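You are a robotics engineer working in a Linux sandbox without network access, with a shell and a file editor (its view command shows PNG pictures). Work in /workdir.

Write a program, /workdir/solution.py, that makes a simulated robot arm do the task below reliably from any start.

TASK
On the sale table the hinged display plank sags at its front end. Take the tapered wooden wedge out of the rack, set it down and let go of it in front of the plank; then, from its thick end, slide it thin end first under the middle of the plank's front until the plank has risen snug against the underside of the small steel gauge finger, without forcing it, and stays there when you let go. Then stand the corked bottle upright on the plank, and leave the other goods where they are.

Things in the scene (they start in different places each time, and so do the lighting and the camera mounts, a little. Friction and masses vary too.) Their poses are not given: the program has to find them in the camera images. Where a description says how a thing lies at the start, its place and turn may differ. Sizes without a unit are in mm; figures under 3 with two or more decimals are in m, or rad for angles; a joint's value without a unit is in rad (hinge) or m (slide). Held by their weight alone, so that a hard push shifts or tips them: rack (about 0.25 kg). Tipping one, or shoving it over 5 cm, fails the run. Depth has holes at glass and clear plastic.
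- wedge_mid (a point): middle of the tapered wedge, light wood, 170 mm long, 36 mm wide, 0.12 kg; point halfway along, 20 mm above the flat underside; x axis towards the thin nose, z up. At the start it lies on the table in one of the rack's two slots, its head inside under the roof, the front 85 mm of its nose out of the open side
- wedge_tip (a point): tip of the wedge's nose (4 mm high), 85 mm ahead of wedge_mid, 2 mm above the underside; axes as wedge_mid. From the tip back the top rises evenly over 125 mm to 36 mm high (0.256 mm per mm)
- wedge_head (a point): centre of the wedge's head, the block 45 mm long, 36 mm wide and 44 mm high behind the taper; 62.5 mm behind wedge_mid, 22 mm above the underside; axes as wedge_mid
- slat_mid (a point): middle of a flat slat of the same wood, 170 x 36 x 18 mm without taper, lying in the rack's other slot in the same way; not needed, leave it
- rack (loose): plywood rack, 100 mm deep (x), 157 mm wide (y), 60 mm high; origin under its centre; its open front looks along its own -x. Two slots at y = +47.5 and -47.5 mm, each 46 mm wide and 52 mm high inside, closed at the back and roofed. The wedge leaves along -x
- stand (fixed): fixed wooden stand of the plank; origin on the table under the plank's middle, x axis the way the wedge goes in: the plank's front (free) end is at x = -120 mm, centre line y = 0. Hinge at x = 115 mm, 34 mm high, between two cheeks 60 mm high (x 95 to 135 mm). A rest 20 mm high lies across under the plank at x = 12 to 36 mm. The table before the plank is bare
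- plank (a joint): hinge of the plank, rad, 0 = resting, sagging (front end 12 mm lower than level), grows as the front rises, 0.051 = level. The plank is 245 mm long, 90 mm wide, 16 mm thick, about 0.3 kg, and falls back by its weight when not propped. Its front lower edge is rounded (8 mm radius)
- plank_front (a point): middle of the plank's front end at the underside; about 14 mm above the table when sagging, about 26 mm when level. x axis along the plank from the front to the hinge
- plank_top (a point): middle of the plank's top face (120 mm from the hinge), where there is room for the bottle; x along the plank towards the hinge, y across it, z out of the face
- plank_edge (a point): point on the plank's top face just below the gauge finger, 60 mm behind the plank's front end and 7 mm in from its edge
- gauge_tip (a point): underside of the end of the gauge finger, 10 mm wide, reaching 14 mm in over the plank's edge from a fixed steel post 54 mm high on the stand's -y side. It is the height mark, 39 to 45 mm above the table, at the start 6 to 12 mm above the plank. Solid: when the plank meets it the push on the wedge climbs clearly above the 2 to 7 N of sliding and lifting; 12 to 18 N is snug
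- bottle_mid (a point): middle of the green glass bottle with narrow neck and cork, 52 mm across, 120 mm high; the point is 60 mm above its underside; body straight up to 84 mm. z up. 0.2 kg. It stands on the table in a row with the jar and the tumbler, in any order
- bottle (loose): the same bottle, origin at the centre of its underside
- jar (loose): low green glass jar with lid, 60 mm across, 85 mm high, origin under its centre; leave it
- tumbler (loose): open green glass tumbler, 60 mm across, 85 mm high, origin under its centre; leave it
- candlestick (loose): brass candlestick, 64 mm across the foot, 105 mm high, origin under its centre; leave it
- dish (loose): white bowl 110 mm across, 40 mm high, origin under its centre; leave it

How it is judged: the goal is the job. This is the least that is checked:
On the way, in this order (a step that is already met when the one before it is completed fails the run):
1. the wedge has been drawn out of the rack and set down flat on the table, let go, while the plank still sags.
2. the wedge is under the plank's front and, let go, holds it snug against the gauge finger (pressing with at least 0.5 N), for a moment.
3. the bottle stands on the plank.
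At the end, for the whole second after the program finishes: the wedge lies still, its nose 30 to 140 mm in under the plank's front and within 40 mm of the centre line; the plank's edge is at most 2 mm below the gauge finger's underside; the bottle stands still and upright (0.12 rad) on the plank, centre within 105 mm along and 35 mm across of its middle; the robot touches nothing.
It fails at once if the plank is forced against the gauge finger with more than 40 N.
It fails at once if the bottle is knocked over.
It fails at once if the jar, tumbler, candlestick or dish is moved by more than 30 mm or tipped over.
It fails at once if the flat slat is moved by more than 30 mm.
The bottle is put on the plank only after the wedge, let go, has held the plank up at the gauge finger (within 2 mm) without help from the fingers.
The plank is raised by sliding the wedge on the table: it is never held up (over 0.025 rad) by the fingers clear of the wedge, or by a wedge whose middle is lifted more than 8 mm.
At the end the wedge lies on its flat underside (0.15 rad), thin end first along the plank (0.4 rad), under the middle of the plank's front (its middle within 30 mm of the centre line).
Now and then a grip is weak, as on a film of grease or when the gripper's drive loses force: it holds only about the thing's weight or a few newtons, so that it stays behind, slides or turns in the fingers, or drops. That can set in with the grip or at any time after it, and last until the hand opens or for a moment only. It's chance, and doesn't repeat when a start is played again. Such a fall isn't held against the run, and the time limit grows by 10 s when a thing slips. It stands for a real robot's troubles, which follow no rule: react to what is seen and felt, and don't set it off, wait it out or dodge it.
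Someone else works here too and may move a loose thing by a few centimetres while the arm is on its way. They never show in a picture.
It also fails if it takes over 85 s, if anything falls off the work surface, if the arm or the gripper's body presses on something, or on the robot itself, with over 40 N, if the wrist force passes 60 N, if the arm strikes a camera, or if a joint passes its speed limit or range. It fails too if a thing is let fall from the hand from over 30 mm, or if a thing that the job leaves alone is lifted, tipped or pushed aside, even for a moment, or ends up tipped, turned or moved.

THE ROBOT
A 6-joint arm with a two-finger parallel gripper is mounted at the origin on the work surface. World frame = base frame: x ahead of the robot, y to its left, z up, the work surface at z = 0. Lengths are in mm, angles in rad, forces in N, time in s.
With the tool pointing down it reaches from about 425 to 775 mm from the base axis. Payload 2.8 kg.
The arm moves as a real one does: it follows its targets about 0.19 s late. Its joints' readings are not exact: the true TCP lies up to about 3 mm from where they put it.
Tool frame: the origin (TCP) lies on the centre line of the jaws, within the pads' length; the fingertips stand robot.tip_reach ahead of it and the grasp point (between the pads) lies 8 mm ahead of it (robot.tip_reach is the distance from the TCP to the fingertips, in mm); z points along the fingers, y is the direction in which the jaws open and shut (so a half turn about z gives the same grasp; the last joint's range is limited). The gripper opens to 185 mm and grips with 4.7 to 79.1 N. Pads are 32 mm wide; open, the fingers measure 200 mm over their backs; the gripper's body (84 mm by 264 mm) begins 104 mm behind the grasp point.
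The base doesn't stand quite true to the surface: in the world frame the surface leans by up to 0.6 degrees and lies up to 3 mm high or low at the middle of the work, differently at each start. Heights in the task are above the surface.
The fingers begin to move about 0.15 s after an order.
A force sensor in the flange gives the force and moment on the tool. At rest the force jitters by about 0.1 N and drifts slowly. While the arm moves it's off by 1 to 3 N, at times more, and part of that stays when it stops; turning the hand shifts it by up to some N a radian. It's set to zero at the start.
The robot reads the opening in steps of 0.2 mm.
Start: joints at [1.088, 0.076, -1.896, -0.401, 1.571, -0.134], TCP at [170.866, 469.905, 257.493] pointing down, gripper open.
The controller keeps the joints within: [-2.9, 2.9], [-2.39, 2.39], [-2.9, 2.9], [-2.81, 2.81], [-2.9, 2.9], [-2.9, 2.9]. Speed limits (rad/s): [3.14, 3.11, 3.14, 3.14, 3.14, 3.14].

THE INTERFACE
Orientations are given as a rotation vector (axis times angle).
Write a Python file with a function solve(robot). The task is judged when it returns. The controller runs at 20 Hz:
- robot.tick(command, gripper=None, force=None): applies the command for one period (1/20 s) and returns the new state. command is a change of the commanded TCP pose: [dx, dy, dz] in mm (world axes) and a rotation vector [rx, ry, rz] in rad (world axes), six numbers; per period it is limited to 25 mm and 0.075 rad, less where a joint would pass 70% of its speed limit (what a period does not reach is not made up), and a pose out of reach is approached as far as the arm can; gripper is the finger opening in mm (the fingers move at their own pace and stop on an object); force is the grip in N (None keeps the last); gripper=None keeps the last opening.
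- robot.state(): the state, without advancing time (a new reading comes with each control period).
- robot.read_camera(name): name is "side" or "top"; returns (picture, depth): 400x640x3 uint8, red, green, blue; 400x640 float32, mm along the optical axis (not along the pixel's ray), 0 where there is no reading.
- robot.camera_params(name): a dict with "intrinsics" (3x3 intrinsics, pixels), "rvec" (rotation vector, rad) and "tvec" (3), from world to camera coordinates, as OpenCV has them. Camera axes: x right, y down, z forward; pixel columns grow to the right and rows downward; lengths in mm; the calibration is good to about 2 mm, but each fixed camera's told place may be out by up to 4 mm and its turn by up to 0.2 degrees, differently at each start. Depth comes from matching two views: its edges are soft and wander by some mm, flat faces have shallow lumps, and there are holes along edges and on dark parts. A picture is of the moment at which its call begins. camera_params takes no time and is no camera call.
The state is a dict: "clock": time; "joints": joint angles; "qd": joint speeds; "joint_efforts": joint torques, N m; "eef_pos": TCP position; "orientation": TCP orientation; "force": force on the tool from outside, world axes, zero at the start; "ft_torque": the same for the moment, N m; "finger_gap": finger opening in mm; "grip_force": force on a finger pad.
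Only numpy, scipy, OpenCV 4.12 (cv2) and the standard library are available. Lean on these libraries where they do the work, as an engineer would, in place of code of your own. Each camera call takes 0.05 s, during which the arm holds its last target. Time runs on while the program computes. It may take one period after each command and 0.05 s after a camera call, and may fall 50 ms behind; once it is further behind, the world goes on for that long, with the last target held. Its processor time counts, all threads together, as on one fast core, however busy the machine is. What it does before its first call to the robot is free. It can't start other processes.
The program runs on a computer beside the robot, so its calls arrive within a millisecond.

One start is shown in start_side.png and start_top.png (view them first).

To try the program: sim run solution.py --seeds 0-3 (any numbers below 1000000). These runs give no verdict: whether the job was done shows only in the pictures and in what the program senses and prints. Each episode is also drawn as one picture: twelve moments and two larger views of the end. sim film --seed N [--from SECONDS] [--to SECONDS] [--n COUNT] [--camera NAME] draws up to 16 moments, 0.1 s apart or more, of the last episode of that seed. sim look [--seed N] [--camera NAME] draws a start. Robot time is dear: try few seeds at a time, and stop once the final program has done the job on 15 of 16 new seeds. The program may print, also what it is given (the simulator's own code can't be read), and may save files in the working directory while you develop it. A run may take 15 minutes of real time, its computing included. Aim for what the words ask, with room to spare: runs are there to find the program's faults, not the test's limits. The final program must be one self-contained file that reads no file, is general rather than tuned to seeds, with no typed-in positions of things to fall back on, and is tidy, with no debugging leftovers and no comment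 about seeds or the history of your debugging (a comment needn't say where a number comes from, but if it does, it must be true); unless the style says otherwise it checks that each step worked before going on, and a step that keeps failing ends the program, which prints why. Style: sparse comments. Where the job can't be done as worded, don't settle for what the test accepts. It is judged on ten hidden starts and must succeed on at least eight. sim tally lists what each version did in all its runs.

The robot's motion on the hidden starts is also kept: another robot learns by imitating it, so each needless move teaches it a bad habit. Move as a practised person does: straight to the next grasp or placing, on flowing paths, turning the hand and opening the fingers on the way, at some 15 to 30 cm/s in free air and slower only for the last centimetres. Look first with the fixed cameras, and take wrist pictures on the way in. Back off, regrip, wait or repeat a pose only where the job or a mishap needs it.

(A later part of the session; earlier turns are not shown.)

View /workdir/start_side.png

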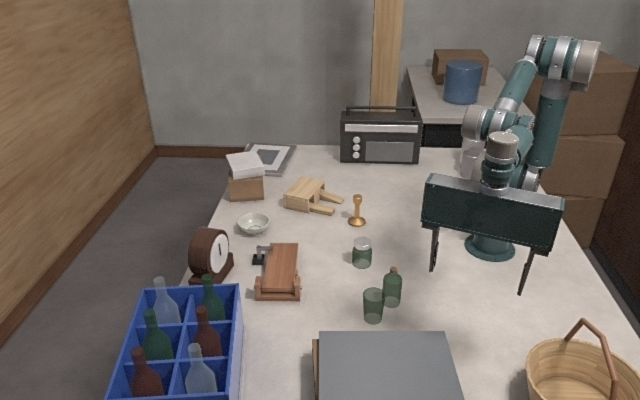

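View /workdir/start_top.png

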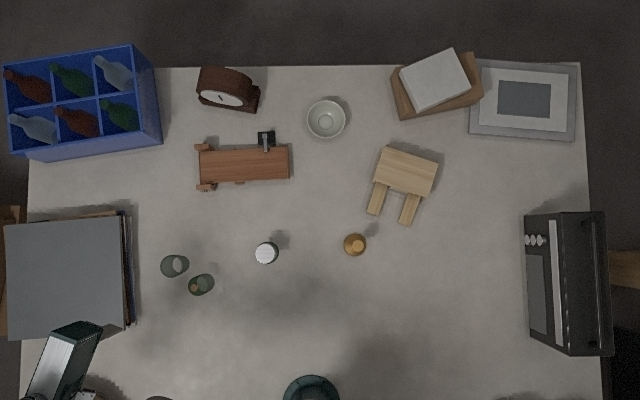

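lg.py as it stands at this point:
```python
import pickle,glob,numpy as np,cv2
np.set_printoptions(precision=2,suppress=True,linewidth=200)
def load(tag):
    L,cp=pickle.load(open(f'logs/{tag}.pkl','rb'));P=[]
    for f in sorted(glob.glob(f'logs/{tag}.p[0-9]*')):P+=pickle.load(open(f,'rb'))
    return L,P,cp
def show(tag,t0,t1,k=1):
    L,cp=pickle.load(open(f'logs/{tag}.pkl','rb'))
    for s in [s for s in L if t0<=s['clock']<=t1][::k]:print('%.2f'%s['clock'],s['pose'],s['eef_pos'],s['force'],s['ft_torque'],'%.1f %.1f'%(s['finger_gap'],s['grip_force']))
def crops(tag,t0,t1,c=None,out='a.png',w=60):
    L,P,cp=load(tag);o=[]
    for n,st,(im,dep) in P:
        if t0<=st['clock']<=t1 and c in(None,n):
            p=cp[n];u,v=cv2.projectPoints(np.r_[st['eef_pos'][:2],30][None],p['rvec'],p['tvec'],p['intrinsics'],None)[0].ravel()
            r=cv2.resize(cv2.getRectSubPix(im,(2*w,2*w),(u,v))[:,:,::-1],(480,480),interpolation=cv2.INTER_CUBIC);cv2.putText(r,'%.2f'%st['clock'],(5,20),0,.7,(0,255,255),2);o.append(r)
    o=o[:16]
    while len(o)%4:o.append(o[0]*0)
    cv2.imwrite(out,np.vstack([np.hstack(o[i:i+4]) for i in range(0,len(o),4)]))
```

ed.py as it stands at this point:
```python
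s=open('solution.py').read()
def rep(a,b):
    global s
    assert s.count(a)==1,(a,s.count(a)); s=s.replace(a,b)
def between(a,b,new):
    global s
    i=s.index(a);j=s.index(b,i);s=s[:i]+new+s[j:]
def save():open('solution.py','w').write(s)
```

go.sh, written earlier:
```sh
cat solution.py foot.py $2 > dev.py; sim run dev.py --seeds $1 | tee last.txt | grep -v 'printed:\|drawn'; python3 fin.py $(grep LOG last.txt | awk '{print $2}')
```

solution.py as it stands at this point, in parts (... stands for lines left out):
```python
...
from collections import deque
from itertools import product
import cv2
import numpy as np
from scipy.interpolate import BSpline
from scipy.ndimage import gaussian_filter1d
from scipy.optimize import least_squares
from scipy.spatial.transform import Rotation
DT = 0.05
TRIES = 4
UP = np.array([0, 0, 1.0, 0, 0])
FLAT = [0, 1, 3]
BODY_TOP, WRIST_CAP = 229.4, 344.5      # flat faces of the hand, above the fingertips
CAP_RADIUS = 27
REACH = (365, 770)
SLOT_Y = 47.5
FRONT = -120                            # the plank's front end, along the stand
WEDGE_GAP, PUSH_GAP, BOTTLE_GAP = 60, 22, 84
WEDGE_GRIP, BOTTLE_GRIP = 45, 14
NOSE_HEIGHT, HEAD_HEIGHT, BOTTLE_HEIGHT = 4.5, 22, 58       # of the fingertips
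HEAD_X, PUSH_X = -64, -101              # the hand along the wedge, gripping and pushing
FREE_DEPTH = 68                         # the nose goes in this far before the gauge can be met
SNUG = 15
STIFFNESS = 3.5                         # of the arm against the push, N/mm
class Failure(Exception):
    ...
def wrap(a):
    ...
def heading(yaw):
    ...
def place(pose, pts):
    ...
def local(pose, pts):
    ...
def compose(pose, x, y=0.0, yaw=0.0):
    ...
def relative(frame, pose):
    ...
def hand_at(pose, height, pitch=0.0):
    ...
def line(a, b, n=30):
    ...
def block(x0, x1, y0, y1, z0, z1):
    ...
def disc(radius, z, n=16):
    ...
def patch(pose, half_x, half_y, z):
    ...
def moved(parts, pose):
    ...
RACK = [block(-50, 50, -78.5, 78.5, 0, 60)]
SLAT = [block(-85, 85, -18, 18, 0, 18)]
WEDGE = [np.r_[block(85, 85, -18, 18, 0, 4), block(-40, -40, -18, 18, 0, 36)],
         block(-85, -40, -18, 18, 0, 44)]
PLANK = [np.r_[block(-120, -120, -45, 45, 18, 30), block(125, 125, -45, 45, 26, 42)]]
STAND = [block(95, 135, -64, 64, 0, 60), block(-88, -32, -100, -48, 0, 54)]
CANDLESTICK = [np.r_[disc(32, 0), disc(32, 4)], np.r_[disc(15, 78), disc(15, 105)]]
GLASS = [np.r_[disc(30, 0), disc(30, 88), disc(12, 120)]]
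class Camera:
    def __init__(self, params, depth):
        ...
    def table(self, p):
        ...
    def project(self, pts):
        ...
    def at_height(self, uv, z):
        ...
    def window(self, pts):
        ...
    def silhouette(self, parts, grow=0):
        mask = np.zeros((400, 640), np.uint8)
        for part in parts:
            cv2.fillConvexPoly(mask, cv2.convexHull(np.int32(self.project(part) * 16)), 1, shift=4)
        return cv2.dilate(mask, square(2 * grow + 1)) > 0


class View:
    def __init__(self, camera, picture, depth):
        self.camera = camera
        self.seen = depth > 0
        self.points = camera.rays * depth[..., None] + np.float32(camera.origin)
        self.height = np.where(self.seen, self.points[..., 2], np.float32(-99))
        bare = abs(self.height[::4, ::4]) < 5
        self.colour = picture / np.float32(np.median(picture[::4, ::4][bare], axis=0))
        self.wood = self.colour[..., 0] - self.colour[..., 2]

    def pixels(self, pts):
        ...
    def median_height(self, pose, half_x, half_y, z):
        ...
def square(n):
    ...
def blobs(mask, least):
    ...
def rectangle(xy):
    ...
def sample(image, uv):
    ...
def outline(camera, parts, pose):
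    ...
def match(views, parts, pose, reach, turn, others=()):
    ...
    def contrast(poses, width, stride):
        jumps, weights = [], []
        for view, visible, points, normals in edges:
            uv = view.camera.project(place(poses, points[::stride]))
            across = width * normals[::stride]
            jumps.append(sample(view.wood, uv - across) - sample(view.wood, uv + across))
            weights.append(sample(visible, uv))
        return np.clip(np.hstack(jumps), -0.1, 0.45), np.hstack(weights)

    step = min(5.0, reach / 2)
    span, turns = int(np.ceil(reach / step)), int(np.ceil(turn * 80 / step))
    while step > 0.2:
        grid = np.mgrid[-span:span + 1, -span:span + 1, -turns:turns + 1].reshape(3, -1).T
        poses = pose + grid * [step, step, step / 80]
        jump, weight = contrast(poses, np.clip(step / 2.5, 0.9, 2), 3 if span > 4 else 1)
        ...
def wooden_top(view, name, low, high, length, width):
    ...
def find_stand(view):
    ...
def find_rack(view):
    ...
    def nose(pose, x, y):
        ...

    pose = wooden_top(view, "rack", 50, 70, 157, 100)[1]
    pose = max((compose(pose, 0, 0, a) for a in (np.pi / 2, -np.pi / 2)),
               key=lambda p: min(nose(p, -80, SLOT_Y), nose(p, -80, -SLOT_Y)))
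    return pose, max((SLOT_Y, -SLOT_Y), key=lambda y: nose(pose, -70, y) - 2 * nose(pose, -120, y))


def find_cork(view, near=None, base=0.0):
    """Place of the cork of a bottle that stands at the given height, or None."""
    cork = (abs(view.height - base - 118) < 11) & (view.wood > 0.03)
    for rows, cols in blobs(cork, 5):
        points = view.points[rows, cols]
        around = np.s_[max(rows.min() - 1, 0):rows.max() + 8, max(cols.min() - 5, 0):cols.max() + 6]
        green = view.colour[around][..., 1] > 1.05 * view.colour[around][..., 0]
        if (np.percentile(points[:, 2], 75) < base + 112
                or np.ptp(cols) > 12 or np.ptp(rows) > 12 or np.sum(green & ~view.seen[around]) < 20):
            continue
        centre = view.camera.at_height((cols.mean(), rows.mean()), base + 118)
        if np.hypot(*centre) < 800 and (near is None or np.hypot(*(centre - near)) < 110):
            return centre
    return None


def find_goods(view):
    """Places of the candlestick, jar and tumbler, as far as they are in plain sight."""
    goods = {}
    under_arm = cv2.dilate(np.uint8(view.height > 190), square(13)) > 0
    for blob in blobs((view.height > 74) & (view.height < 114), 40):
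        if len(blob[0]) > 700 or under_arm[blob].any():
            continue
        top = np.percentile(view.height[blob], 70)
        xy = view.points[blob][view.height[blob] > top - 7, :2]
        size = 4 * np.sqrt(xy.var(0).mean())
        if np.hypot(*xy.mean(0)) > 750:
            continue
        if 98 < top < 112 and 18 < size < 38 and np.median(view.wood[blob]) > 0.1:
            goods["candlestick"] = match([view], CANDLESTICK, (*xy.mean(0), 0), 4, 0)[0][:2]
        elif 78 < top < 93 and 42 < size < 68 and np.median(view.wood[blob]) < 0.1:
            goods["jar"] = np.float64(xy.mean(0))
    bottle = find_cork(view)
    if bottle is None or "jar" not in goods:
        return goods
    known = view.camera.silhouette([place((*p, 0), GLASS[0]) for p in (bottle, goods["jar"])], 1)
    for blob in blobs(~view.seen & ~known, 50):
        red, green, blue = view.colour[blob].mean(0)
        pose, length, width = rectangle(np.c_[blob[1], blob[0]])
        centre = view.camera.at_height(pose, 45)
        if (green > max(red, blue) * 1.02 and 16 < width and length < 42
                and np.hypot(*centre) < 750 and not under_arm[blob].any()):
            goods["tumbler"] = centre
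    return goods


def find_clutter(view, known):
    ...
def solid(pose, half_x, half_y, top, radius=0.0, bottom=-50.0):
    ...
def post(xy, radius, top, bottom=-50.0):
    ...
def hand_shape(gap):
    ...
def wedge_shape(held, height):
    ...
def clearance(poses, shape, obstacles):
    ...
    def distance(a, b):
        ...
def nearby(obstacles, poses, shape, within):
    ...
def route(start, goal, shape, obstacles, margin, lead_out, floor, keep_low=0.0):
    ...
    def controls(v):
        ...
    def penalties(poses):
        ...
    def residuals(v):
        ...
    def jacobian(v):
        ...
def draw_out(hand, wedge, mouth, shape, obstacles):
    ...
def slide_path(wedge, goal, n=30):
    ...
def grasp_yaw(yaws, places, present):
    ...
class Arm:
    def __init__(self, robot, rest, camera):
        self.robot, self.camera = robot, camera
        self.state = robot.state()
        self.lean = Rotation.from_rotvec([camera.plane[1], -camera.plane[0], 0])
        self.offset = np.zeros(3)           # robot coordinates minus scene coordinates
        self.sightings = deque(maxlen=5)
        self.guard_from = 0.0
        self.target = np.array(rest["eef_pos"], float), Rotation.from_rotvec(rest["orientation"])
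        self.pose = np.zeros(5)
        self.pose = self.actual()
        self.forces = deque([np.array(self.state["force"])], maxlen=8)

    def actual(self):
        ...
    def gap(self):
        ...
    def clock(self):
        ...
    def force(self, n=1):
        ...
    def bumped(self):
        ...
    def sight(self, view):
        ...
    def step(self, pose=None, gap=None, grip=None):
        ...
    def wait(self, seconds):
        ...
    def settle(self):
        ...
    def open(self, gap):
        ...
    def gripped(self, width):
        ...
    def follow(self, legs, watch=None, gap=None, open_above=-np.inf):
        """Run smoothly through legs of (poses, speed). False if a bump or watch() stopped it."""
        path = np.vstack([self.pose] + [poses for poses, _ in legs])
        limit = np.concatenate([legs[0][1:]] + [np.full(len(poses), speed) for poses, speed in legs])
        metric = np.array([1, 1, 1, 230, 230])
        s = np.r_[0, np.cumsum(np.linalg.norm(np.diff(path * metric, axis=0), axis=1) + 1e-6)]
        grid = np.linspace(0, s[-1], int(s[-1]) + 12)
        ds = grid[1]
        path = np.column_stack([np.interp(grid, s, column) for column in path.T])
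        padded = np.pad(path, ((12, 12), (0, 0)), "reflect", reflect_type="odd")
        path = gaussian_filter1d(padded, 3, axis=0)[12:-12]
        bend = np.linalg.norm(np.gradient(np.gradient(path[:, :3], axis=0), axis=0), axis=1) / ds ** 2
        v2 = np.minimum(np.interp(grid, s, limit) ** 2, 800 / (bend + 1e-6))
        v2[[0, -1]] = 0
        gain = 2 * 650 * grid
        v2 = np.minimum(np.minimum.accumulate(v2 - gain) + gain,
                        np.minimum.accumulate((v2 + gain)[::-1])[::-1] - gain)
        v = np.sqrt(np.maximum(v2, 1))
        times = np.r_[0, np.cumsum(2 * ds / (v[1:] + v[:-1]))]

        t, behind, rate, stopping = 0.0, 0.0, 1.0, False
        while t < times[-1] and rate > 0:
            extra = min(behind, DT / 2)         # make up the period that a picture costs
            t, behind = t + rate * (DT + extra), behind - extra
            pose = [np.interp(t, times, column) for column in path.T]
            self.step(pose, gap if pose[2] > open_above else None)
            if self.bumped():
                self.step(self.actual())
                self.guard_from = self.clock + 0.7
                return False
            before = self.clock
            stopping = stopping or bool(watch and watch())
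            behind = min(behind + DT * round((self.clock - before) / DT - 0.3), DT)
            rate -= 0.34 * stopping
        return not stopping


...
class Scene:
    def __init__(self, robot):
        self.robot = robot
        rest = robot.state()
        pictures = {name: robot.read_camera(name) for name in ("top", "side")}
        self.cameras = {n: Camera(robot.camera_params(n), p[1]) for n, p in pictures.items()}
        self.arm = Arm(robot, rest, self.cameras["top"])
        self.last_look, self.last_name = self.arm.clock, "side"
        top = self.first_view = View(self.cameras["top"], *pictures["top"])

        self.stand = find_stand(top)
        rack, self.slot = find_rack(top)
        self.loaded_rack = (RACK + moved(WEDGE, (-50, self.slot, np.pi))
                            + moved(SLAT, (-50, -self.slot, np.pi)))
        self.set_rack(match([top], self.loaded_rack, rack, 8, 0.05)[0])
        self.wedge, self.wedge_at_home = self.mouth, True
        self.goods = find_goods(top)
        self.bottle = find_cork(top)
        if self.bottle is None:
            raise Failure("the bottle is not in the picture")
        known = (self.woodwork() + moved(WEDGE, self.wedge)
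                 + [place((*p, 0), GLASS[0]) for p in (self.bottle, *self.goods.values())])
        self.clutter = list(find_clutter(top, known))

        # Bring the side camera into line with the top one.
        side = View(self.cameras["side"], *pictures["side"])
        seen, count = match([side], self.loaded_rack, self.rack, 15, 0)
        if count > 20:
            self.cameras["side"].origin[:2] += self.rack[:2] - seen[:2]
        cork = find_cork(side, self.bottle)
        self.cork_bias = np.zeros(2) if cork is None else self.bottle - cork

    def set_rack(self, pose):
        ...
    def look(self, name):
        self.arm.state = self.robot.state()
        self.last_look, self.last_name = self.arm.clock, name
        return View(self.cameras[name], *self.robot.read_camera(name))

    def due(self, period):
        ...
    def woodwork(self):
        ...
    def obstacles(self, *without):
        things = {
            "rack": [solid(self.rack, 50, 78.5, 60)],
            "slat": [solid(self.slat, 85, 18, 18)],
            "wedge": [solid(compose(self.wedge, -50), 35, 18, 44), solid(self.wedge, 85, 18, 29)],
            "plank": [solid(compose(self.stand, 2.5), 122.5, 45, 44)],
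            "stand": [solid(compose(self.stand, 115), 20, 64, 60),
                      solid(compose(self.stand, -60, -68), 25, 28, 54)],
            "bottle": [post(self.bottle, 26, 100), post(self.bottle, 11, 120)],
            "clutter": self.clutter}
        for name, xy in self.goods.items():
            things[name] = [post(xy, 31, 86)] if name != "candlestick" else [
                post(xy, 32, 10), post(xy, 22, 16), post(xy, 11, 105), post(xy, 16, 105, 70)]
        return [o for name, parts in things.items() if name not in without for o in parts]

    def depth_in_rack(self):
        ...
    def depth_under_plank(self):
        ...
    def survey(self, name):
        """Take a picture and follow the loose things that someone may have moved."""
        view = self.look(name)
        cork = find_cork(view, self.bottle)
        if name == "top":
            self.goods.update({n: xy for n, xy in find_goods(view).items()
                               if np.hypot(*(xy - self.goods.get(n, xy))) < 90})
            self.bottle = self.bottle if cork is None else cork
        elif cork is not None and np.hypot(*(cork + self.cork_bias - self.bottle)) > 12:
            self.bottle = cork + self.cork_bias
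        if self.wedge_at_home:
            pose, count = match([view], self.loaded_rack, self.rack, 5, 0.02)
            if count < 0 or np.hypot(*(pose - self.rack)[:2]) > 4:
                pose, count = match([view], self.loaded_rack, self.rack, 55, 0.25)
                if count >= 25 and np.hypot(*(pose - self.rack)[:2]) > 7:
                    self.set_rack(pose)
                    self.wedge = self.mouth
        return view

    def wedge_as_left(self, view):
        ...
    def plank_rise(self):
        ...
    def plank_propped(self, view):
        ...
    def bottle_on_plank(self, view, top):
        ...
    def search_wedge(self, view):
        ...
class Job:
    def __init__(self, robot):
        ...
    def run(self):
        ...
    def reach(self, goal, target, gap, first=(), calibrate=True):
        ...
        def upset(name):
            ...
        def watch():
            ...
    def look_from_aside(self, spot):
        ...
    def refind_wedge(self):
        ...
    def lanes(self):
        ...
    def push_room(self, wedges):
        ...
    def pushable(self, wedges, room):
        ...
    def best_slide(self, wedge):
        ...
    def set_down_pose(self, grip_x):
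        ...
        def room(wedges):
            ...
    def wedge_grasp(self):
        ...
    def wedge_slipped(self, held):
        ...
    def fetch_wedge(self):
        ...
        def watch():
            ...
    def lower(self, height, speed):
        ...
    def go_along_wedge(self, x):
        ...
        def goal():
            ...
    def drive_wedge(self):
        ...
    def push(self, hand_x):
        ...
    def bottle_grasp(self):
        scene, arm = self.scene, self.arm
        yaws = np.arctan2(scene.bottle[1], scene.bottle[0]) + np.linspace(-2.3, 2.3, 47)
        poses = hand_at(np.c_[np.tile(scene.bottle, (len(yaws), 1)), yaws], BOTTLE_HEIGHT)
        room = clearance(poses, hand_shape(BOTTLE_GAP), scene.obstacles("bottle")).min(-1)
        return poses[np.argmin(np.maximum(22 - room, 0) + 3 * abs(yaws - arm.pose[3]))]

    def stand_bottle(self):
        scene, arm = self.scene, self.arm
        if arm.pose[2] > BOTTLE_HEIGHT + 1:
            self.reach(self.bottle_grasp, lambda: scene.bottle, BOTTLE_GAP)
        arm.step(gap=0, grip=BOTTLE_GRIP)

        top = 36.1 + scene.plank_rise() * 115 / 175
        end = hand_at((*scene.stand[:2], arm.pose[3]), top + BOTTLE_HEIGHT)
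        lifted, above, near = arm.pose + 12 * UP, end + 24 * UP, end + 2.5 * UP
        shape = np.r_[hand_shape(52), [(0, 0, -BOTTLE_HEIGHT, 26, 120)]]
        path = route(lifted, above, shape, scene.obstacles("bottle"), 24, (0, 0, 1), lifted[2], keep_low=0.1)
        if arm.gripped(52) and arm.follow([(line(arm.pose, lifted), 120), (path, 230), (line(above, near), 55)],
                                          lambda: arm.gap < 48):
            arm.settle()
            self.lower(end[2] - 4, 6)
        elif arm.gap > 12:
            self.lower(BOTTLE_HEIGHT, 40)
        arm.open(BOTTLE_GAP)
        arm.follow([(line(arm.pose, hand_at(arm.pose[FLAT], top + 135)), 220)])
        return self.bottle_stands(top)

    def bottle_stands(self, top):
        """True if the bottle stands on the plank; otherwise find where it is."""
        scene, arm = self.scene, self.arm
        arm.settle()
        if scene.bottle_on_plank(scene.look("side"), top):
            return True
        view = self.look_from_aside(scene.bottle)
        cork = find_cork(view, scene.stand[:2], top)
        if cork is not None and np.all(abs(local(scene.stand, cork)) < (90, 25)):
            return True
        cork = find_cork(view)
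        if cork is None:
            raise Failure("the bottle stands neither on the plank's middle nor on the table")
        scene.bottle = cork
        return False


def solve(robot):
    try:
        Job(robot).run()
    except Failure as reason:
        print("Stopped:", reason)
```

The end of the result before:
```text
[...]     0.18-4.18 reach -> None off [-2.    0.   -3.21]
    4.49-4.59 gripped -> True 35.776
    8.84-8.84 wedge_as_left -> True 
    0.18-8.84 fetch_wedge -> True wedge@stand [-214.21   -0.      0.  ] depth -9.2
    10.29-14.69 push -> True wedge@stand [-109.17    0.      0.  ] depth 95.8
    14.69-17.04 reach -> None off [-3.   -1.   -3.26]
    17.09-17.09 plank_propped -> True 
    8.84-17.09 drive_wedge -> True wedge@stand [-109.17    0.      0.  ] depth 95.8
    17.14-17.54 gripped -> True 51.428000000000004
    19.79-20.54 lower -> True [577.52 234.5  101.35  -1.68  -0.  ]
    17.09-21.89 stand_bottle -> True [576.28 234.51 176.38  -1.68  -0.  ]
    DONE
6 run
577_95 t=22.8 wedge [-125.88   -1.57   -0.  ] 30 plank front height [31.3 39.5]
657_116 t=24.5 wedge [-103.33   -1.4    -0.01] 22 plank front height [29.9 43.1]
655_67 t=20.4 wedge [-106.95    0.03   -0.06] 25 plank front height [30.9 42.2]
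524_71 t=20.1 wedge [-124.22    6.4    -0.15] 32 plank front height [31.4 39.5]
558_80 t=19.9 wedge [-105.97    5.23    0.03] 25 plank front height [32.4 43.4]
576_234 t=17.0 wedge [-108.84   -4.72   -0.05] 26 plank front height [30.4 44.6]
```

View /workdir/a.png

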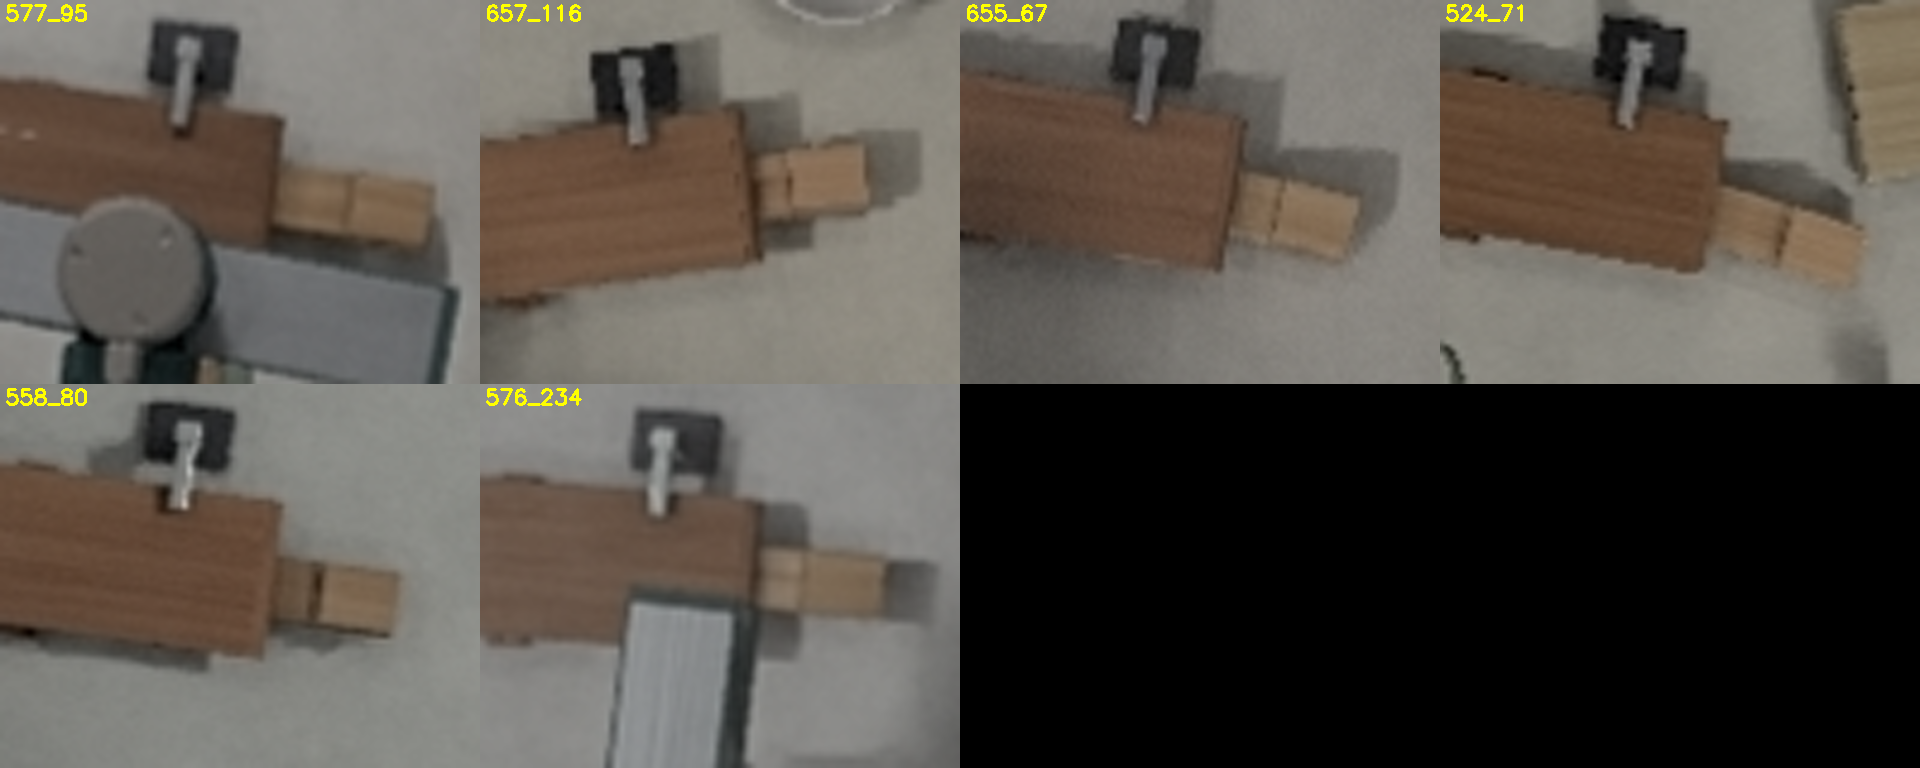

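```bash
cd /workdir; cat > t13.py <<'E'
from lg import *
from solution import *
L,P,cp=load('657_116');tops=[p for p in P if p[0]=='top'];cam=Camera(cp['top'],tops[0][2][1]);o=[]
for n,st,pic in tops[:7]:
    v=View(cam,*pic);rk,slot=find_rack(v) if st['clock']<3 else (rk,slot);parts=RACK+moved(WEDGE,(-50,slot,np.pi))+moved(SLAT,(-50,-slot,np.pi));p,c=match([v],parts,rk,8,.05);p2,c2=match([v],parts,p,4,.03);print(st['clock'],rk,p,c,p2,c2)
n,st,pic=tops[0];v=View(cam,*pic)
for p in ((533.3,-292.6,-.52),(540.6,-291.4,-.52)):
  for base in (pic[0][:,:,::-1],cv2.cvtColor(np.uint8(np.clip(v.wood*400+40,0,255)),8)):
    u=cam.project(np.array([500,-280,30]));im=cv2.resize(cv2.getRectSubPix(np.ascontiguousarray(base),(110,110),tuple(u)),None,fx=8,fy=8,interpolation=0)
    for q in (cam.project(place(p,outline(cam,parts,p)[0]))-u)*8+439.5:cv2.circle(im,np.int32(np.rint(q)),2,(0,0,255),-1)
    o.append(im)
cv2.imwrite('a.png',np.vstack([np.hstack(o[:2]),np.hstack(o[2:])]))
E
python3 t13.py
```

View /workdir/a.png

```text
0.0 [ 536.94 -290.42   -0.5 ] [ 533.3  -292.62   -0.52] 122 [ 537.79 -296.12   -0.52] 124
0.4083 [ 536.03 -289.7    -0.51] [ 537.85 -296.34   -0.52] 124 [ 538.26 -295.93   -0.52] 125
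1.0083 [ 535.7  -291.66   -0.51] [ 537.73 -296.5    -0.52] 124 [ 537.73 -296.09   -0.52] 124
1.6083 [ 536.73 -291.02   -0.53] [ 538.1  -296.22   -0.51] 124 [ 537.69 -296.22   -0.51] 122
2.2083 [ 535.16 -290.82   -0.5 ] [ 533.72 -293.09   -0.53] 121 [ 537.72 -297.09   -0.53] 116
2.8083 [ 537.51 -291.32   -0.53] [ 537.51 -296.14   -0.53] 109 [ 537.51 -296.14   -0.53] 110
3.4417 [ 537.51 -291.32   -0.53] [ 540.7  -291.77   -0.52] 88 [ 540.7  -291.36   -0.52] 87
```

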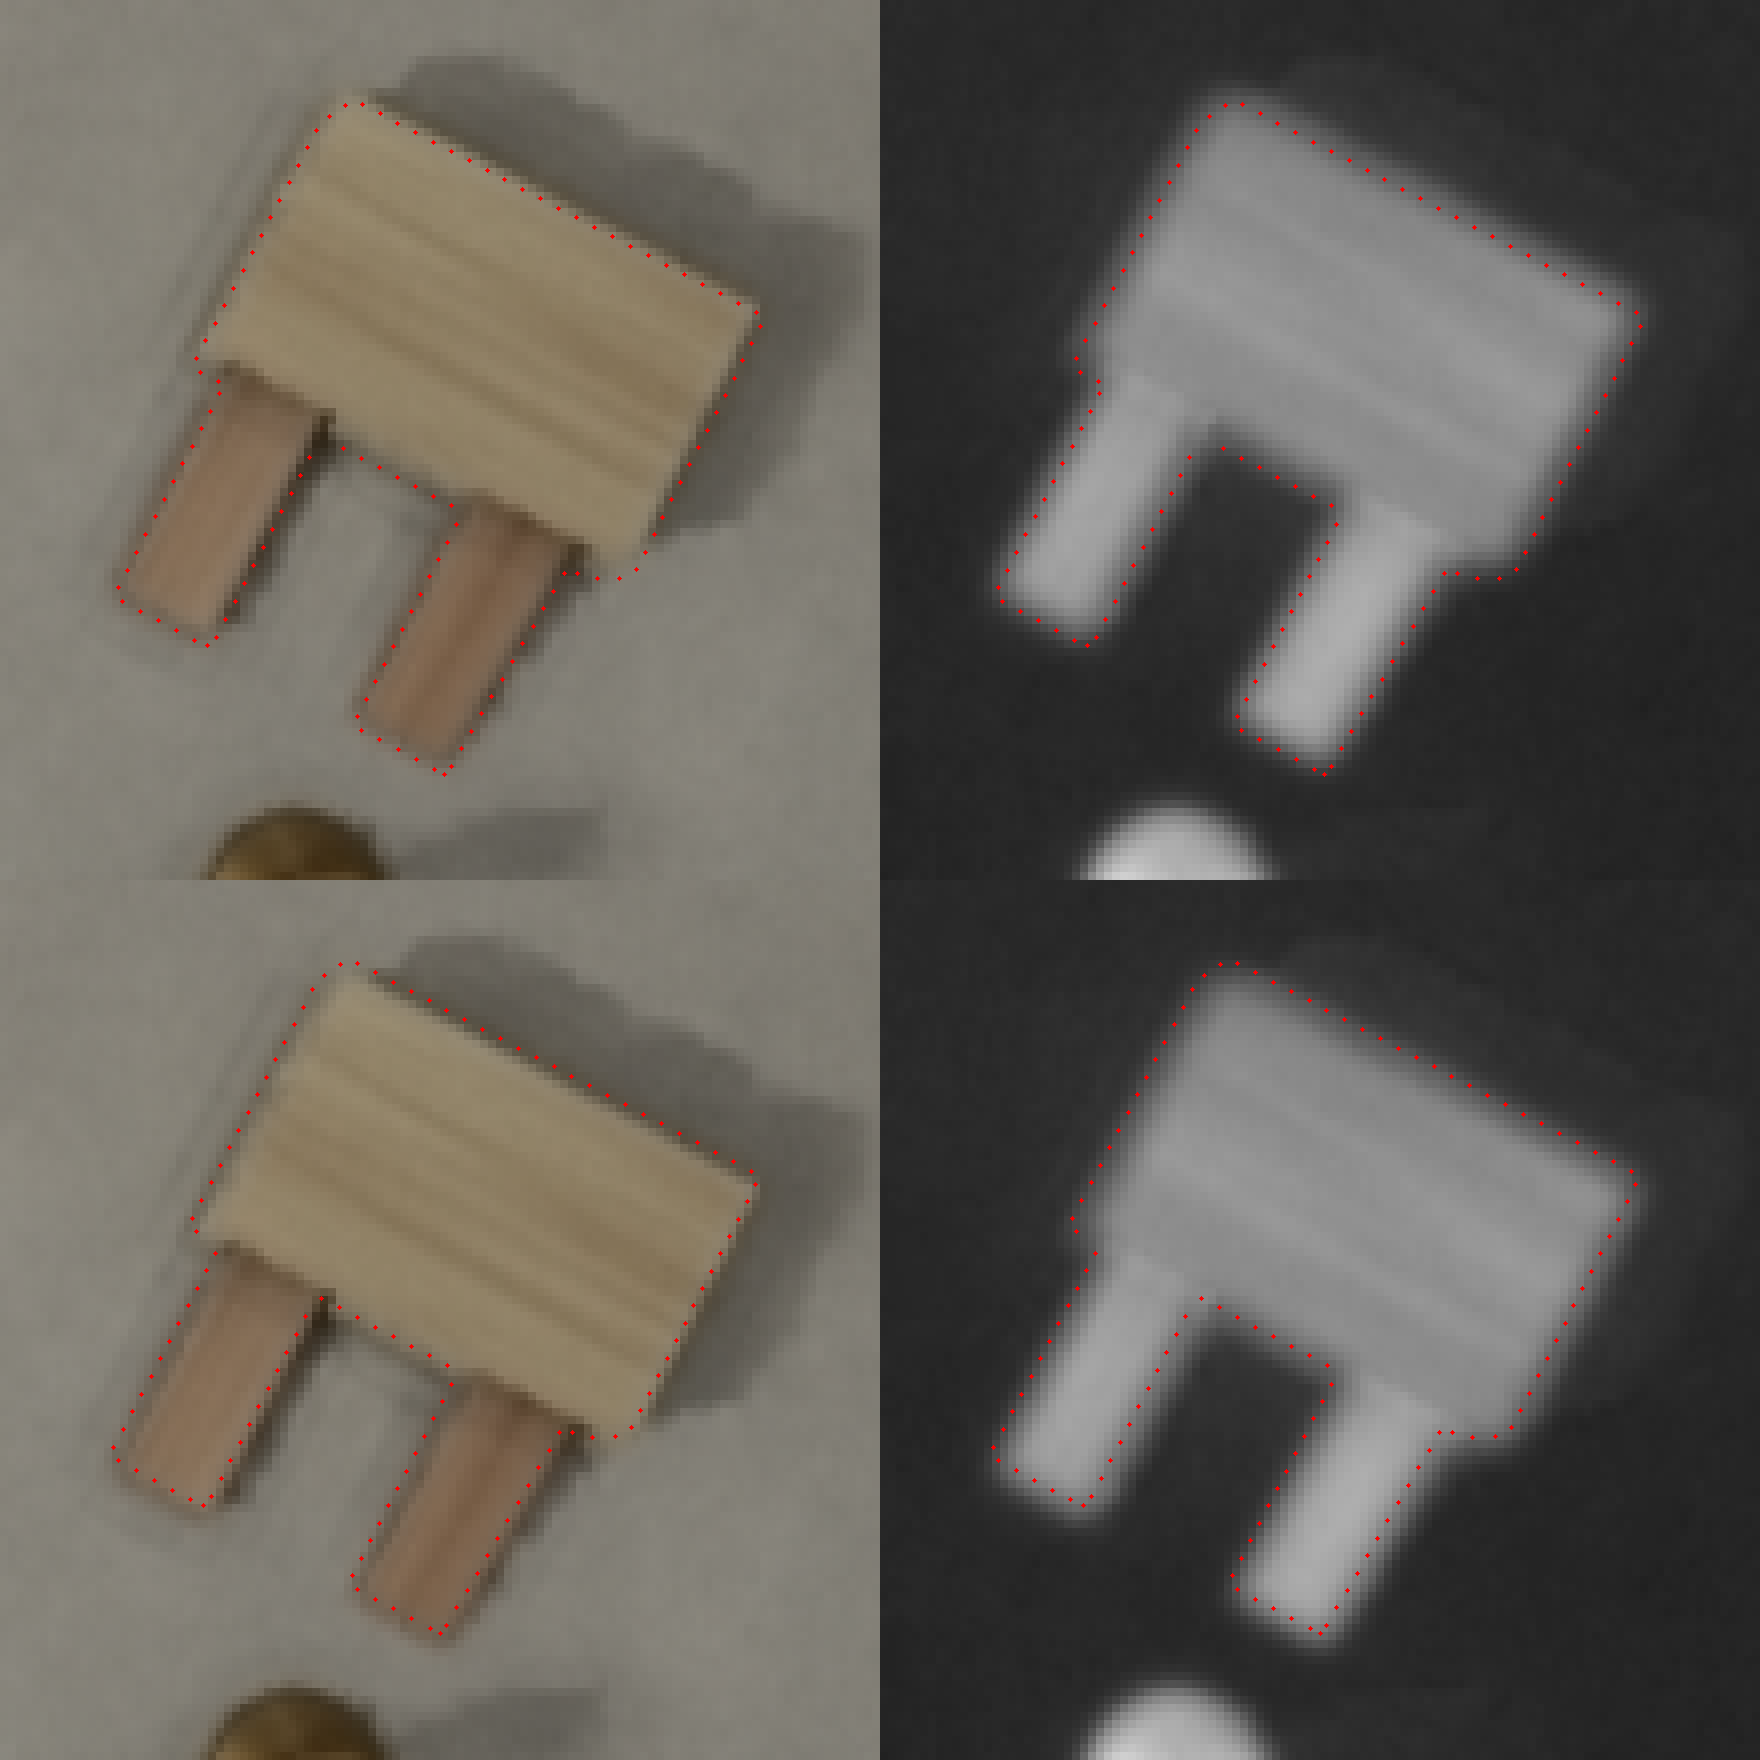

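```bash
cd /workdir; cat > t14.py <<'E'
from lg import *
import glob
src0=open('solution.py').read();data=[]
for f in sorted(glob.glob('logs/[0-9]*.pkl')):
    L,P,cp=load(f[5:-4]);data.append((cp,[p for p in P if p[1]['clock']<4.0]))
for sig,w in((0,.9),(0,1.6),(.8,1.3),(1.2,1.3),(1.2,1.8),(1.6,1.5)):
    src=src0.replace('np.clip(step / 2.5, 0.9, 2)','np.clip(step / 2.5, %g, 2)'%w)
    if sig:src=src.replace('self.wood = self.colour[..., 0] - self.colour[..., 2]','self.wood = cv2.GaussianBlur(self.colour[..., 0] - self.colour[..., 2],(0,0),%g)'%sig)
    g={};exec(src,g);globals().update({k:v for k,v in g.items() if k[0]!='_'});E={'top':[],'side':[]};C=[]
    for cp,P in data:
        rng=np.random.default_rng(0)
        for c in('top','side'):
            ps=[p for p in P if p[0]==c];cam=Camera(cp[c],ps[0][2][1]);V=[View(cam,*p[2]) for p in ps]
            if c=='top':rk,slot=find_rack(V[0]);parts=RACK+moved(WEDGE,(-50,slot,np.pi))+moved(SLAT,(-50,-slot,np.pi))
            R=[match([v],parts,rk+rng.normal(size=3)*[2,2,.01],15,.04) for v in V];R=np.array([r[0] for r in R if r[1]>20])
            if not len(R):continue
            m=np.median(R,0);E[c]+=[relative(m,r) for r in R]
            if c=='top':
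                a=match([V[0]],RACK,m,4,.02,moved(parts[1:],m))[0];b=match([V[0]],parts[1:],m,4,.02,moved(RACK,m))[0];C.append(relative(a,b))
    print(sig,w,*[(c,np.std(E[c],0)*[1,1,100],abs(np.array(E[c])).max(0)*[1,1,100]) for c in E],'nose-vs-rack',np.mean(C,0),np.std(C,0))
E
python3 t14.py
```

```text
0 0.9 ('top', array([0.73, 0.63, 0.56]), array([5.05, 4.37, 2.58])) ('side', array([0.5 , 0.64, 0.64]), array([1.67, 1.84, 2.43])) nose-vs-rack [-1.69  0.72 -0.  ] [1.55 1.29 0.01]
0 1.6 ('top', array([0.5 , 0.24, 0.41]), array([4.  , 0.94, 1.86])) ('side', array([0.63, 1.03, 0.89]), array([2.19, 3.57, 3.41])) nose-vs-rack [-0.44  0.71  0.  ] [1.09 1.31 0.01]
0.8 1.3 ('top', array([0.43, 0.25, 0.34]), array([2.53, 0.98, 1.16])) ('side', array([0.6 , 0.81, 0.89]), array([3.17, 3.07, 4.66])) nose-vs-rack [-0.77  0.28 -0.  ] [1.04 1.43 0.01]
1.2 1.3 ('top', array([0.38, 0.22, 0.34]), array([2.13, 0.7 , 1.14])) ('side', array([0.75, 0.88, 1.01]), array([3.28, 3.37, 4.1 ])) nose-vs-rack [-0.74  0.22 -0.  ] [1.09 1.53 0.02]
1.2 1.8 ('top', array([0.37, 0.22, 0.35]), array([1.59, 1.12, 1.46])) ('side', array([0.73, 0.86, 0.97]), array([2.59, 3.15, 4.48])) nose-vs-rack [-0.71  0.53 -0.  ] [1.11 1.73 0.01]
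1.6 1.5 ('top', array([0.45, 0.29, 0.35]), array([2.43, 1.08, 1.48])) ('side', array([0.75, 0.89, 1.08]), array([2.72, 3.62, 5.27])) nose-vs-rack [-0.8   0.81  0.  ] [1.03 1.72 0.02]
```

```bash
cd /workdir; python3 - <<'E'
from ed import *
rep('''        self.wood = self.colour[..., 0] - self.colour[..., 2]
''','''        self.wood = self.colour[..., 0] - self.colour[..., 2]
        self.soft_wood = cv2.GaussianBlur(self.wood, (0, 0), 1.0)
        self.by_arm = cv2.dilate(np.uint8(self.height > 210), square(11)) > 0
        self.by_arm |= camera.silhouette(fingers, 2)
''')
rep('def __init__(self, camera, picture, depth):','def __init__(self, camera, picture, depth, fingers=()):')
rep('sample(view.wood, uv - across) - sample(view.wood, uv + across)','sample(view.soft_wood, uv - across) - sample(view.soft_wood, uv + across)')
rep('np.clip(step / 2.5, 0.9, 2)','max(step / 2.5, 1.5)')
rep('''    under_arm = cv2.dilate(np.uint8(view.height > 190), square(13)) > 0
''','')
rep('or under_arm[blob].any():','or view.by_arm[blob].any():')
rep('not under_arm[blob].any()','not view.by_arm[blob].any()')
between('def find_cork','def find_goods','''def find_cork(view, near=None, base=0.0):
    """Place of the cork of a bottle that stands at the given height, or None."""
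    for rows, cols in blobs((abs(view.height - base - 118) < 11) & (view.wood > 0.03), 5):
        if (max(np.ptp(rows), np.ptp(cols)) > 12 or view.by_arm[rows, cols].any()
                or np.percentile(view.height[rows, cols], 75) < base + 112):
            continue
        centre = view.camera.at_height((cols.mean(), rows.mean()), base + 118)
        body = view.pixels(place((*centre, 0), np.r_[disc(18, base + 35), disc(18, base + 60)]))
        red, green, _ = np.median(view.colour[body], axis=0)
        if (view.seen[body].mean() < 0.45 and green > red and np.hypot(*centre) < 800
                and (near is None or np.hypot(*(centre - near)) < 130)):
            return centre
    return None


''')
rep('''        return View(self.cameras[name], *self.robot.read_camera(name))''','''        hand, half = self.arm.actual(), self.arm.gap / 2
        fingers = [block(-16, 16, side * half, side * (half + 8), hand[2], hand[2] + 115) for side in (1, -1)]
        return View(self.cameras[name], *self.robot.read_camera(name), moved(fingers, hand[FLAT]))''')
rep('self.rack)[:2]) > 7:','self.rack)[:2]) > 10:')
rep('match([top], self.loaded_rack, rack, 8, 0.05)','match([top], self.loaded_rack, rack, 12, 0.05)')
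rep('''        self.bottle = find_cork(top)
''','''        self.bottle, self.bottle_base = find_cork(top), 0.0
''')
rep('cork = find_cork(view, self.bottle)\n','cork = find_cork(view, self.bottle, self.bottle_base)\n')
rep('[post(self.bottle, 26, 100), post(self.bottle, 11, 120)]','[post(self.bottle, 26, self.bottle_base + 100), post(self.bottle, 11, self.bottle_base + 120)]')
rep('yaws], BOTTLE_HEIGHT)','yaws], scene.bottle_base + BOTTLE_HEIGHT)')
rep('        self.guard_from = 0.0\n','        self.guard_from, self.hit = 0.0, False\n')
rep('''            if self.bumped():
''','''            self.hit = self.bumped()
            if self.hit:
''')
between('    def stand_bottle','def solve','''    def stand_bottle(self):
        scene, arm = self.scene, self.arm
        if arm.pose[2] > scene.bottle_base + BOTTLE_HEIGHT + 1:
            self.reach(self.bottle_grasp, lambda: scene.bottle, BOTTLE_GAP)
        arm.step(gap=0, grip=BOTTLE_GRIP)

        top = 36.1 + scene.plank_rise() * 115 / 175
        start, end = arm.pose.copy(), hand_at((*scene.stand[:2], arm.pose[3]), top + BOTTLE_HEIGHT)
        lifted, above, near = start + 42 * UP, end + 24 * UP, end + 2.5 * UP
        shape = np.r_[hand_shape(52), [(0, 0, -BOTTLE_HEIGHT, 26, 120)]]
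        obstacles = scene.obstacles("bottle")
        path = route(lifted, above, shape, obstacles, 24, (0, 0, 1), min(lifted[2], above[2]), keep_low=0.1)
        if arm.gripped(52):
            arrived = arm.follow([(line(start, lifted), 130), (path, 240), (line(above, near), 55)],
                                 lambda: arm.gap < 48)
            arm.settle()
            if np.all(abs(local(scene.stand, arm.pose[:2])) < (60, 15)):
                if arm.gap > 12 and not arm.hit:
                    self.lower(end[2] - 4, 6 if arrived else 25)
            elif arm.gap > 12:              # slipping: stand it on the nearest free table on the way back
                spots = line(hand_at(arm.pose[FLAT], start[2]), start)
                spot = spots[np.argmax(np.minimum(clearance(spots, shape, obstacles).min(1), 4))]
                arm.follow([(line(arm.pose, hand_at(spot[FLAT], arm.pose[2])), 100)])
                arm.settle()
                self.lower(start[2], 25)
        arm.open(BOTTLE_GAP)
        arm.follow([(line(arm.pose, hand_at(arm.pose[FLAT], top + 135)), 220)])
        return self.bottle_stands(top)

    def bottle_stands(self, top):
        """True if the bottle stands on the plank's middle; otherwise find where it is."""
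        scene, arm = self.scene, self.arm
        arm.settle()
        if scene.bottle_on_plank(scene.look("side"), top):
            return True
        view = self.look_from_aside(arm.pose)
        for base in (top, 0.0):
            cork = find_cork(view, base=base)
            if cork is not None:
                scene.bottle, scene.bottle_base = cork, base
                return base > 0 and np.all(abs(local(scene.stand, cork)) < (70, 18))
        raise Failure("the bottle has fallen over")


''')
rep("        self.pose = np.zeros(5)\n","        self.pose = np.zeros(5)\n")
save()
E
cat > t15.py <<'E'
from lg import *
from solution import *
import glob
from t10h import R
for f in sorted(glob.glob('logs/[0-9]*.pkl')):
    L,P,cp=load(f[5:-4]);r=R(P,cp);sc=Scene(r);o={'top':'','side':''};b0=sc.bottle.copy();tg=[s['clock'] for s in L if 45<s['finger_gap']<56 and s['grip_force']>3]+[99]
    ev=[]
    for n,st,pic in P:
        if st['clock']>tg[0]:break
        r.st=st;r.pic[n]=pic;a=dict(sc.goods,b=sc.bottle,r=sc.rack[:2]);sc.wedge_at_home=st['clock']<4.2;v=sc.survey(n);c=find_cork(v,sc.bottle)
        o[n]+='.' if c is None else str(min(9,int(np.hypot(*(c+(n=='side')*sc.cork_bias-sc.bottle)))))
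        for k,x in dict(sc.goods,b=sc.bottle,r=sc.rack[:2]).items():
            if k not in a or np.hypot(*(x-a[k]))>3:ev.append((round(st['clock'],1),n,k,x-a.get(k,0)))
    print(f[5:-4],len(sc.goods),o,ev)
E
sed -n '/^class R/,/camera_params/p' t10.py > t10h.py; python3 t15.py
```

```text
509_184 3 {'top': '000.00000000000000000000..', 'side': '01102222020123223221'} [(1.9, 'side', 'b', array([15.23, -8.23]))]
524_71 3 {'top': '00.0000000000000000000000...', 'side': '011111231110021111111211'} []
545_249 3 {'top': '000.000000000000000...', 'side': '020312212032213133'} [(0.4, 'top', 'tumbler', array([-3.48, -0.82])), (1.0, 'top', 'tumbler', array([3.48, 0.82])), (2.2, 'top', 'tumbler', array([-3.48, -0.82]))]
558_80 3 {'top': '000000000000000000000000000...', 'side': '01001111102300012120200'} []
569_237 3 {'top': '000000000000000000000000000000..', 'side': '012111111111111111111111'} [(1.6, 'top', 'b', array([-12.6 ,  21.65]))]
576_234 3 {'top': '00000.00000000000000000...', 'side': '032413121123512342'} [(1.6, 'top', 'tumbler', array([-3.07, -1.63])), (1.6, 'top', 'b', array([-17.41, -26.73])), (2.2, 'top', 'tumbler', array([4.15, 3.26])), (6.6, 'top', 'tumbler', array([-3.2 , -0.46])), (6.9, 'top', 'tumbler', array([3.2 , 0.46])), (7.1, 'top', 'tumbler', array([-3.2 , -0.46])), (7.4, 'top', 'tumbler', array([3.2 , 0.46])), (7.9, 'top', 'tumbler', array([-3.22, -0.3 ])), (8.1, 'top', 'tumbler', array([3.22, 0.3 ]))]
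577_95 3 {'top': '0000..0000000000000000000..........', 'side': '012021413117.2133114122122.6.253'} []
584_262 3 {'top': '0000000000000000000000000...', 'side': '012021211111103031'} []
594_124 3 {'top': '0000.00000000..00...0000...', 'side': '04245.......432233.23.'} []
613_285 3 {'top': '0000000000000000..', 'side': '022211110420224423321.22'} [(8.3, 'top', 'candlestick', array([ 0.14, -3.47])), (8.6, 'top', 'candlestick', array([0.34, 3.19]))]
618_99 3 {'top': '00000000000000000000000000..', 'side': '0020034354331324334'} [(2.5, 'side', 'b', array([7.61, 9.95])), (2.8, 'top', 'b', array([1.49, 3.66]))]
627_196 3 {'top': '0', 'side': '0'} []
655_67 3 {'top': '000..00000000000000000000..', 'side': '0353441333223312231'} []
657_116 3 {'top': '00000000000000000000000000000000.....', 'side': '0000000000000000000000000000000'} [(22.0, 'side', 'b', array([-17.9 , -10.78]))]
```

```bash
cd /workdir; python3 - <<'E'
from ed import *
rep('60, 22, 84','60, 22, 90')
rep('- self.bottle)) > 12:','- self.bottle)) > 9.5:')
save()
E
cat > inj.py <<'E'

_tick=_R.tick
def _t(s,c,gripper=None,force=None):
    j=_J[0];a=j.arm;x=round(j.scene.stand[0]);st=s.r.state();d=s.__dict__
    w=30<st['finger_gap']<40 and st['grip_force']>5;b=48<st['finger_gap']<54 and st['grip_force']>5
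    if w:d.setdefault('tw',st['clock'])
    if b:d.setdefault('tb',st['clock'])
    def slip(key,t0,delay,dur,gap):
        nonlocal gripper
        if t0 in d and st['clock']>d[t0]+delay and key not in d:d[key]=st['clock'];s.ev.append('%.2f INJECT %s'%(st['clock'],key));gripper=gap
        elif key in d and key+'e' not in d and st['clock']>d[key]+dur:d[key+'e']=1;gripper=0
    if x==546:slip('dropw','tw',2.3,.4,42);slip('dropb','tb',.9,.2,55)
    if x==614:slip('stay','tw',.3,.35,38.5);slip('stayb','tb',0,.5,54)
    if x==585:slip('drop','tw',2.0,.3,42);slip('dropb','tb',1.25,.1,54)
    return _tick(s,c,gripper,force)
_R.tick=_t
_pa=Job.pushable
Job.pushable=lambda s,w,r:_pa(s,w,r)&(round(s.scene.stand[0])!=510 or r>=5)
E
sh go.sh 0,1,2,5 inj.py
```

```text
seed 0: ran (23.91 s, 0.21 s of it while the program computed)
  peaks (forces smoothed over 0.04 s; joint_speed as a share of its limit): {'wrist_N': 15.79, 'joint_speed': 0.39}
    LOG 544_247
    0.19 stand [544.86 248.     1.38] rack [ 535.52 -212.13    0.05] -47.5 bottle [368.79 226.32]
    0.19-4.14 reach -> None off [-4.1   0.   -0.63]
    4.36-4.56 gripped -> True 35.776
    9.36-9.36 wedge_as_left -> True 
    0.19-9.36 fetch_wedge -> True wedge@stand [-218.55    0.      0.  ] depth -13.6
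    10.81-15.31 push -> True wedge@stand [-108.04    0.      0.  ] depth 97.0
    15.31-17.71 reach -> None off [-5.    0.   -0.57]
    17.76-17.76 plank_propped -> True 
    9.36-17.76 drive_wedge -> True wedge@stand [-108.04    0.      0.  ] depth 97.0
    17.81-18.21 gripped -> True 51.6
    20.61-21.26 lower -> True [545.41 248.38 101.66  -1.75  -0.  ]
    17.76-22.61 stand_bottle -> True [544.76 248.16 176.33  -1.75  -0.  ]
    DONE
seed 1: ran (25.46 s, 0.36 s of it while the program computed)
  peaks (forces smoothed over 0.04 s; joint_speed as a share of its limit): {'wrist_N': 13.74, 'joint_speed': 0.36}
    LOG 613_287
    0.29 stand [613.2  287.07   1.76] rack [ 545.6  -266.45    0.2 ] 47.5 bottle [418.59 162.65]
    0.29-4.14 reach -> None off [ 2.   -4.    0.38]
    4.32-4.52 gripped -> True 35.776
    9.77-9.77 wedge_as_left -> True 
    0.29-9.77 fetch_wedge -> True wedge@stand [-214.58   -0.      0.  ] depth -9.6
    11.22-16.27 push -> True wedge@stand [-105.3   -0.     0. ] depth 99.7
    16.27-18.87 reach -> None off [ 2.5  -4.5  -0.17]
    18.92-18.92 plank_propped -> True 
    9.77-18.92 drive_wedge -> True wedge@stand [-105.3   -0.     0. ] depth 99.7
    18.97-19.37 gripped -> True 51.428000000000004
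    22.07-22.72 lower -> True [613.86 287.67 102.33  -1.43  -0.  ]
    18.92-24.07 stand_bottle -> True [613.22 287.42 176.77  -1.43  -0.  ]
    DONE
seed 2: ran (22.56 s, 0.31 s of it while the program computed)
  peaks (forces smoothed over 0.04 s; joint_speed as a share of its limit): {'wrist_N': 17.08, 'joint_speed': 0.39}; upsets: ['bottle was moved 19 mm at 1.7 s']
    LOG 509_185
    0.21 stand [509.99 185.91   1.4 ] rack [ 510.93 -274.78   -0.21] -47.5 bottle [379.38 239.68]
    1.96 side sees bottle [379.38 239.68] -> [393.75 232.62]
    0.21-4.31 reach -> None off [-5.   -1.   -0.26]
    4.55-4.70 gripped -> True 35.948
    9.05-9.05 wedge_as_left -> True 
    0.21-9.05 fetch_wedge -> True wedge@stand [-219.51    0.      0.  ] depth -14.5
    9.90-10.25 gripped -> True 35.948
    12.10-14.50 push -> True wedge@stand [-115.79    0.      0.  ] depth 89.2
    14.80-16.95 reach -> None off [-4.    1.   -0.25]
    17.00-17.00 plank_propped -> True 
    9.05-17.00 drive_wedge -> True wedge@stand [-115.79    0.      0.  ] depth 89.2
    17.05-17.45 gripped -> True 51.6
    19.55-19.85 lower -> True [510.8  186.32 102.95  -1.77  -0.  ]
    17.00-21.20 stand_bottle -> True [509.81 186.09 175.59  -1.77  -0.  ]
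    DONE
seed 5: ran (23.79 s, 0.19 s of it while the program computed)
  peaks (forces smoothed over 0.04 s; joint_speed as a share of its limit): {'wrist_N': 14.85, 'joint_speed': 0.39}
    LOG 584_262
    0.17 stand [584.29 262.02   1.49] rack [ 570.96 -189.79   -0.06] -47.5 bottle [423.91 146.35]
    0.17-4.02 reach -> None off [ 0.5  -2.    3.74]
    4.19-4.39 gripped -> True 36.12
    9.09-9.09 wedge_as_left -> True 
    0.17-9.09 fetch_wedge -> True wedge@stand [-222.43    0.      0.  ] depth -17.4
    10.59-15.04 push -> True wedge@stand [-111.57    0.      0.  ] depth 93.4
    15.04-17.39 reach -> None off [-0.5   0.    4.25]
    17.44-17.44 plank_propped -> True 
    9.09-17.44 drive_wedge -> True wedge@stand [-111.57    0.      0.  ] depth 93.4
    17.49-17.89 gripped -> True 51.772
    20.39-21.09 lower -> True [584.9  262.48 101.05  -1.67  -0.  ]
    17.44-22.44 stand_bottle -> True [584.25 262.28 175.91  -1.67  -0.  ]
    DONE
4 run
544_247 t=17.7 wedge [-107.21   -0.81    0.  ] 28 plank front height [33.  43.1]
613_287 t=18.9 wedge [-105.6    -0.85   -0.08] 24 plank front height [32.2 45.3]
509_185 t=16.9 wedge [-123.82   -2.23   -0.03] 31 plank front height [30.6 40.6]
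584_262 t=17.4 wedge [-115.3    -4.46    0.  ] 25 plank front height [ 32.4 286.9]
```

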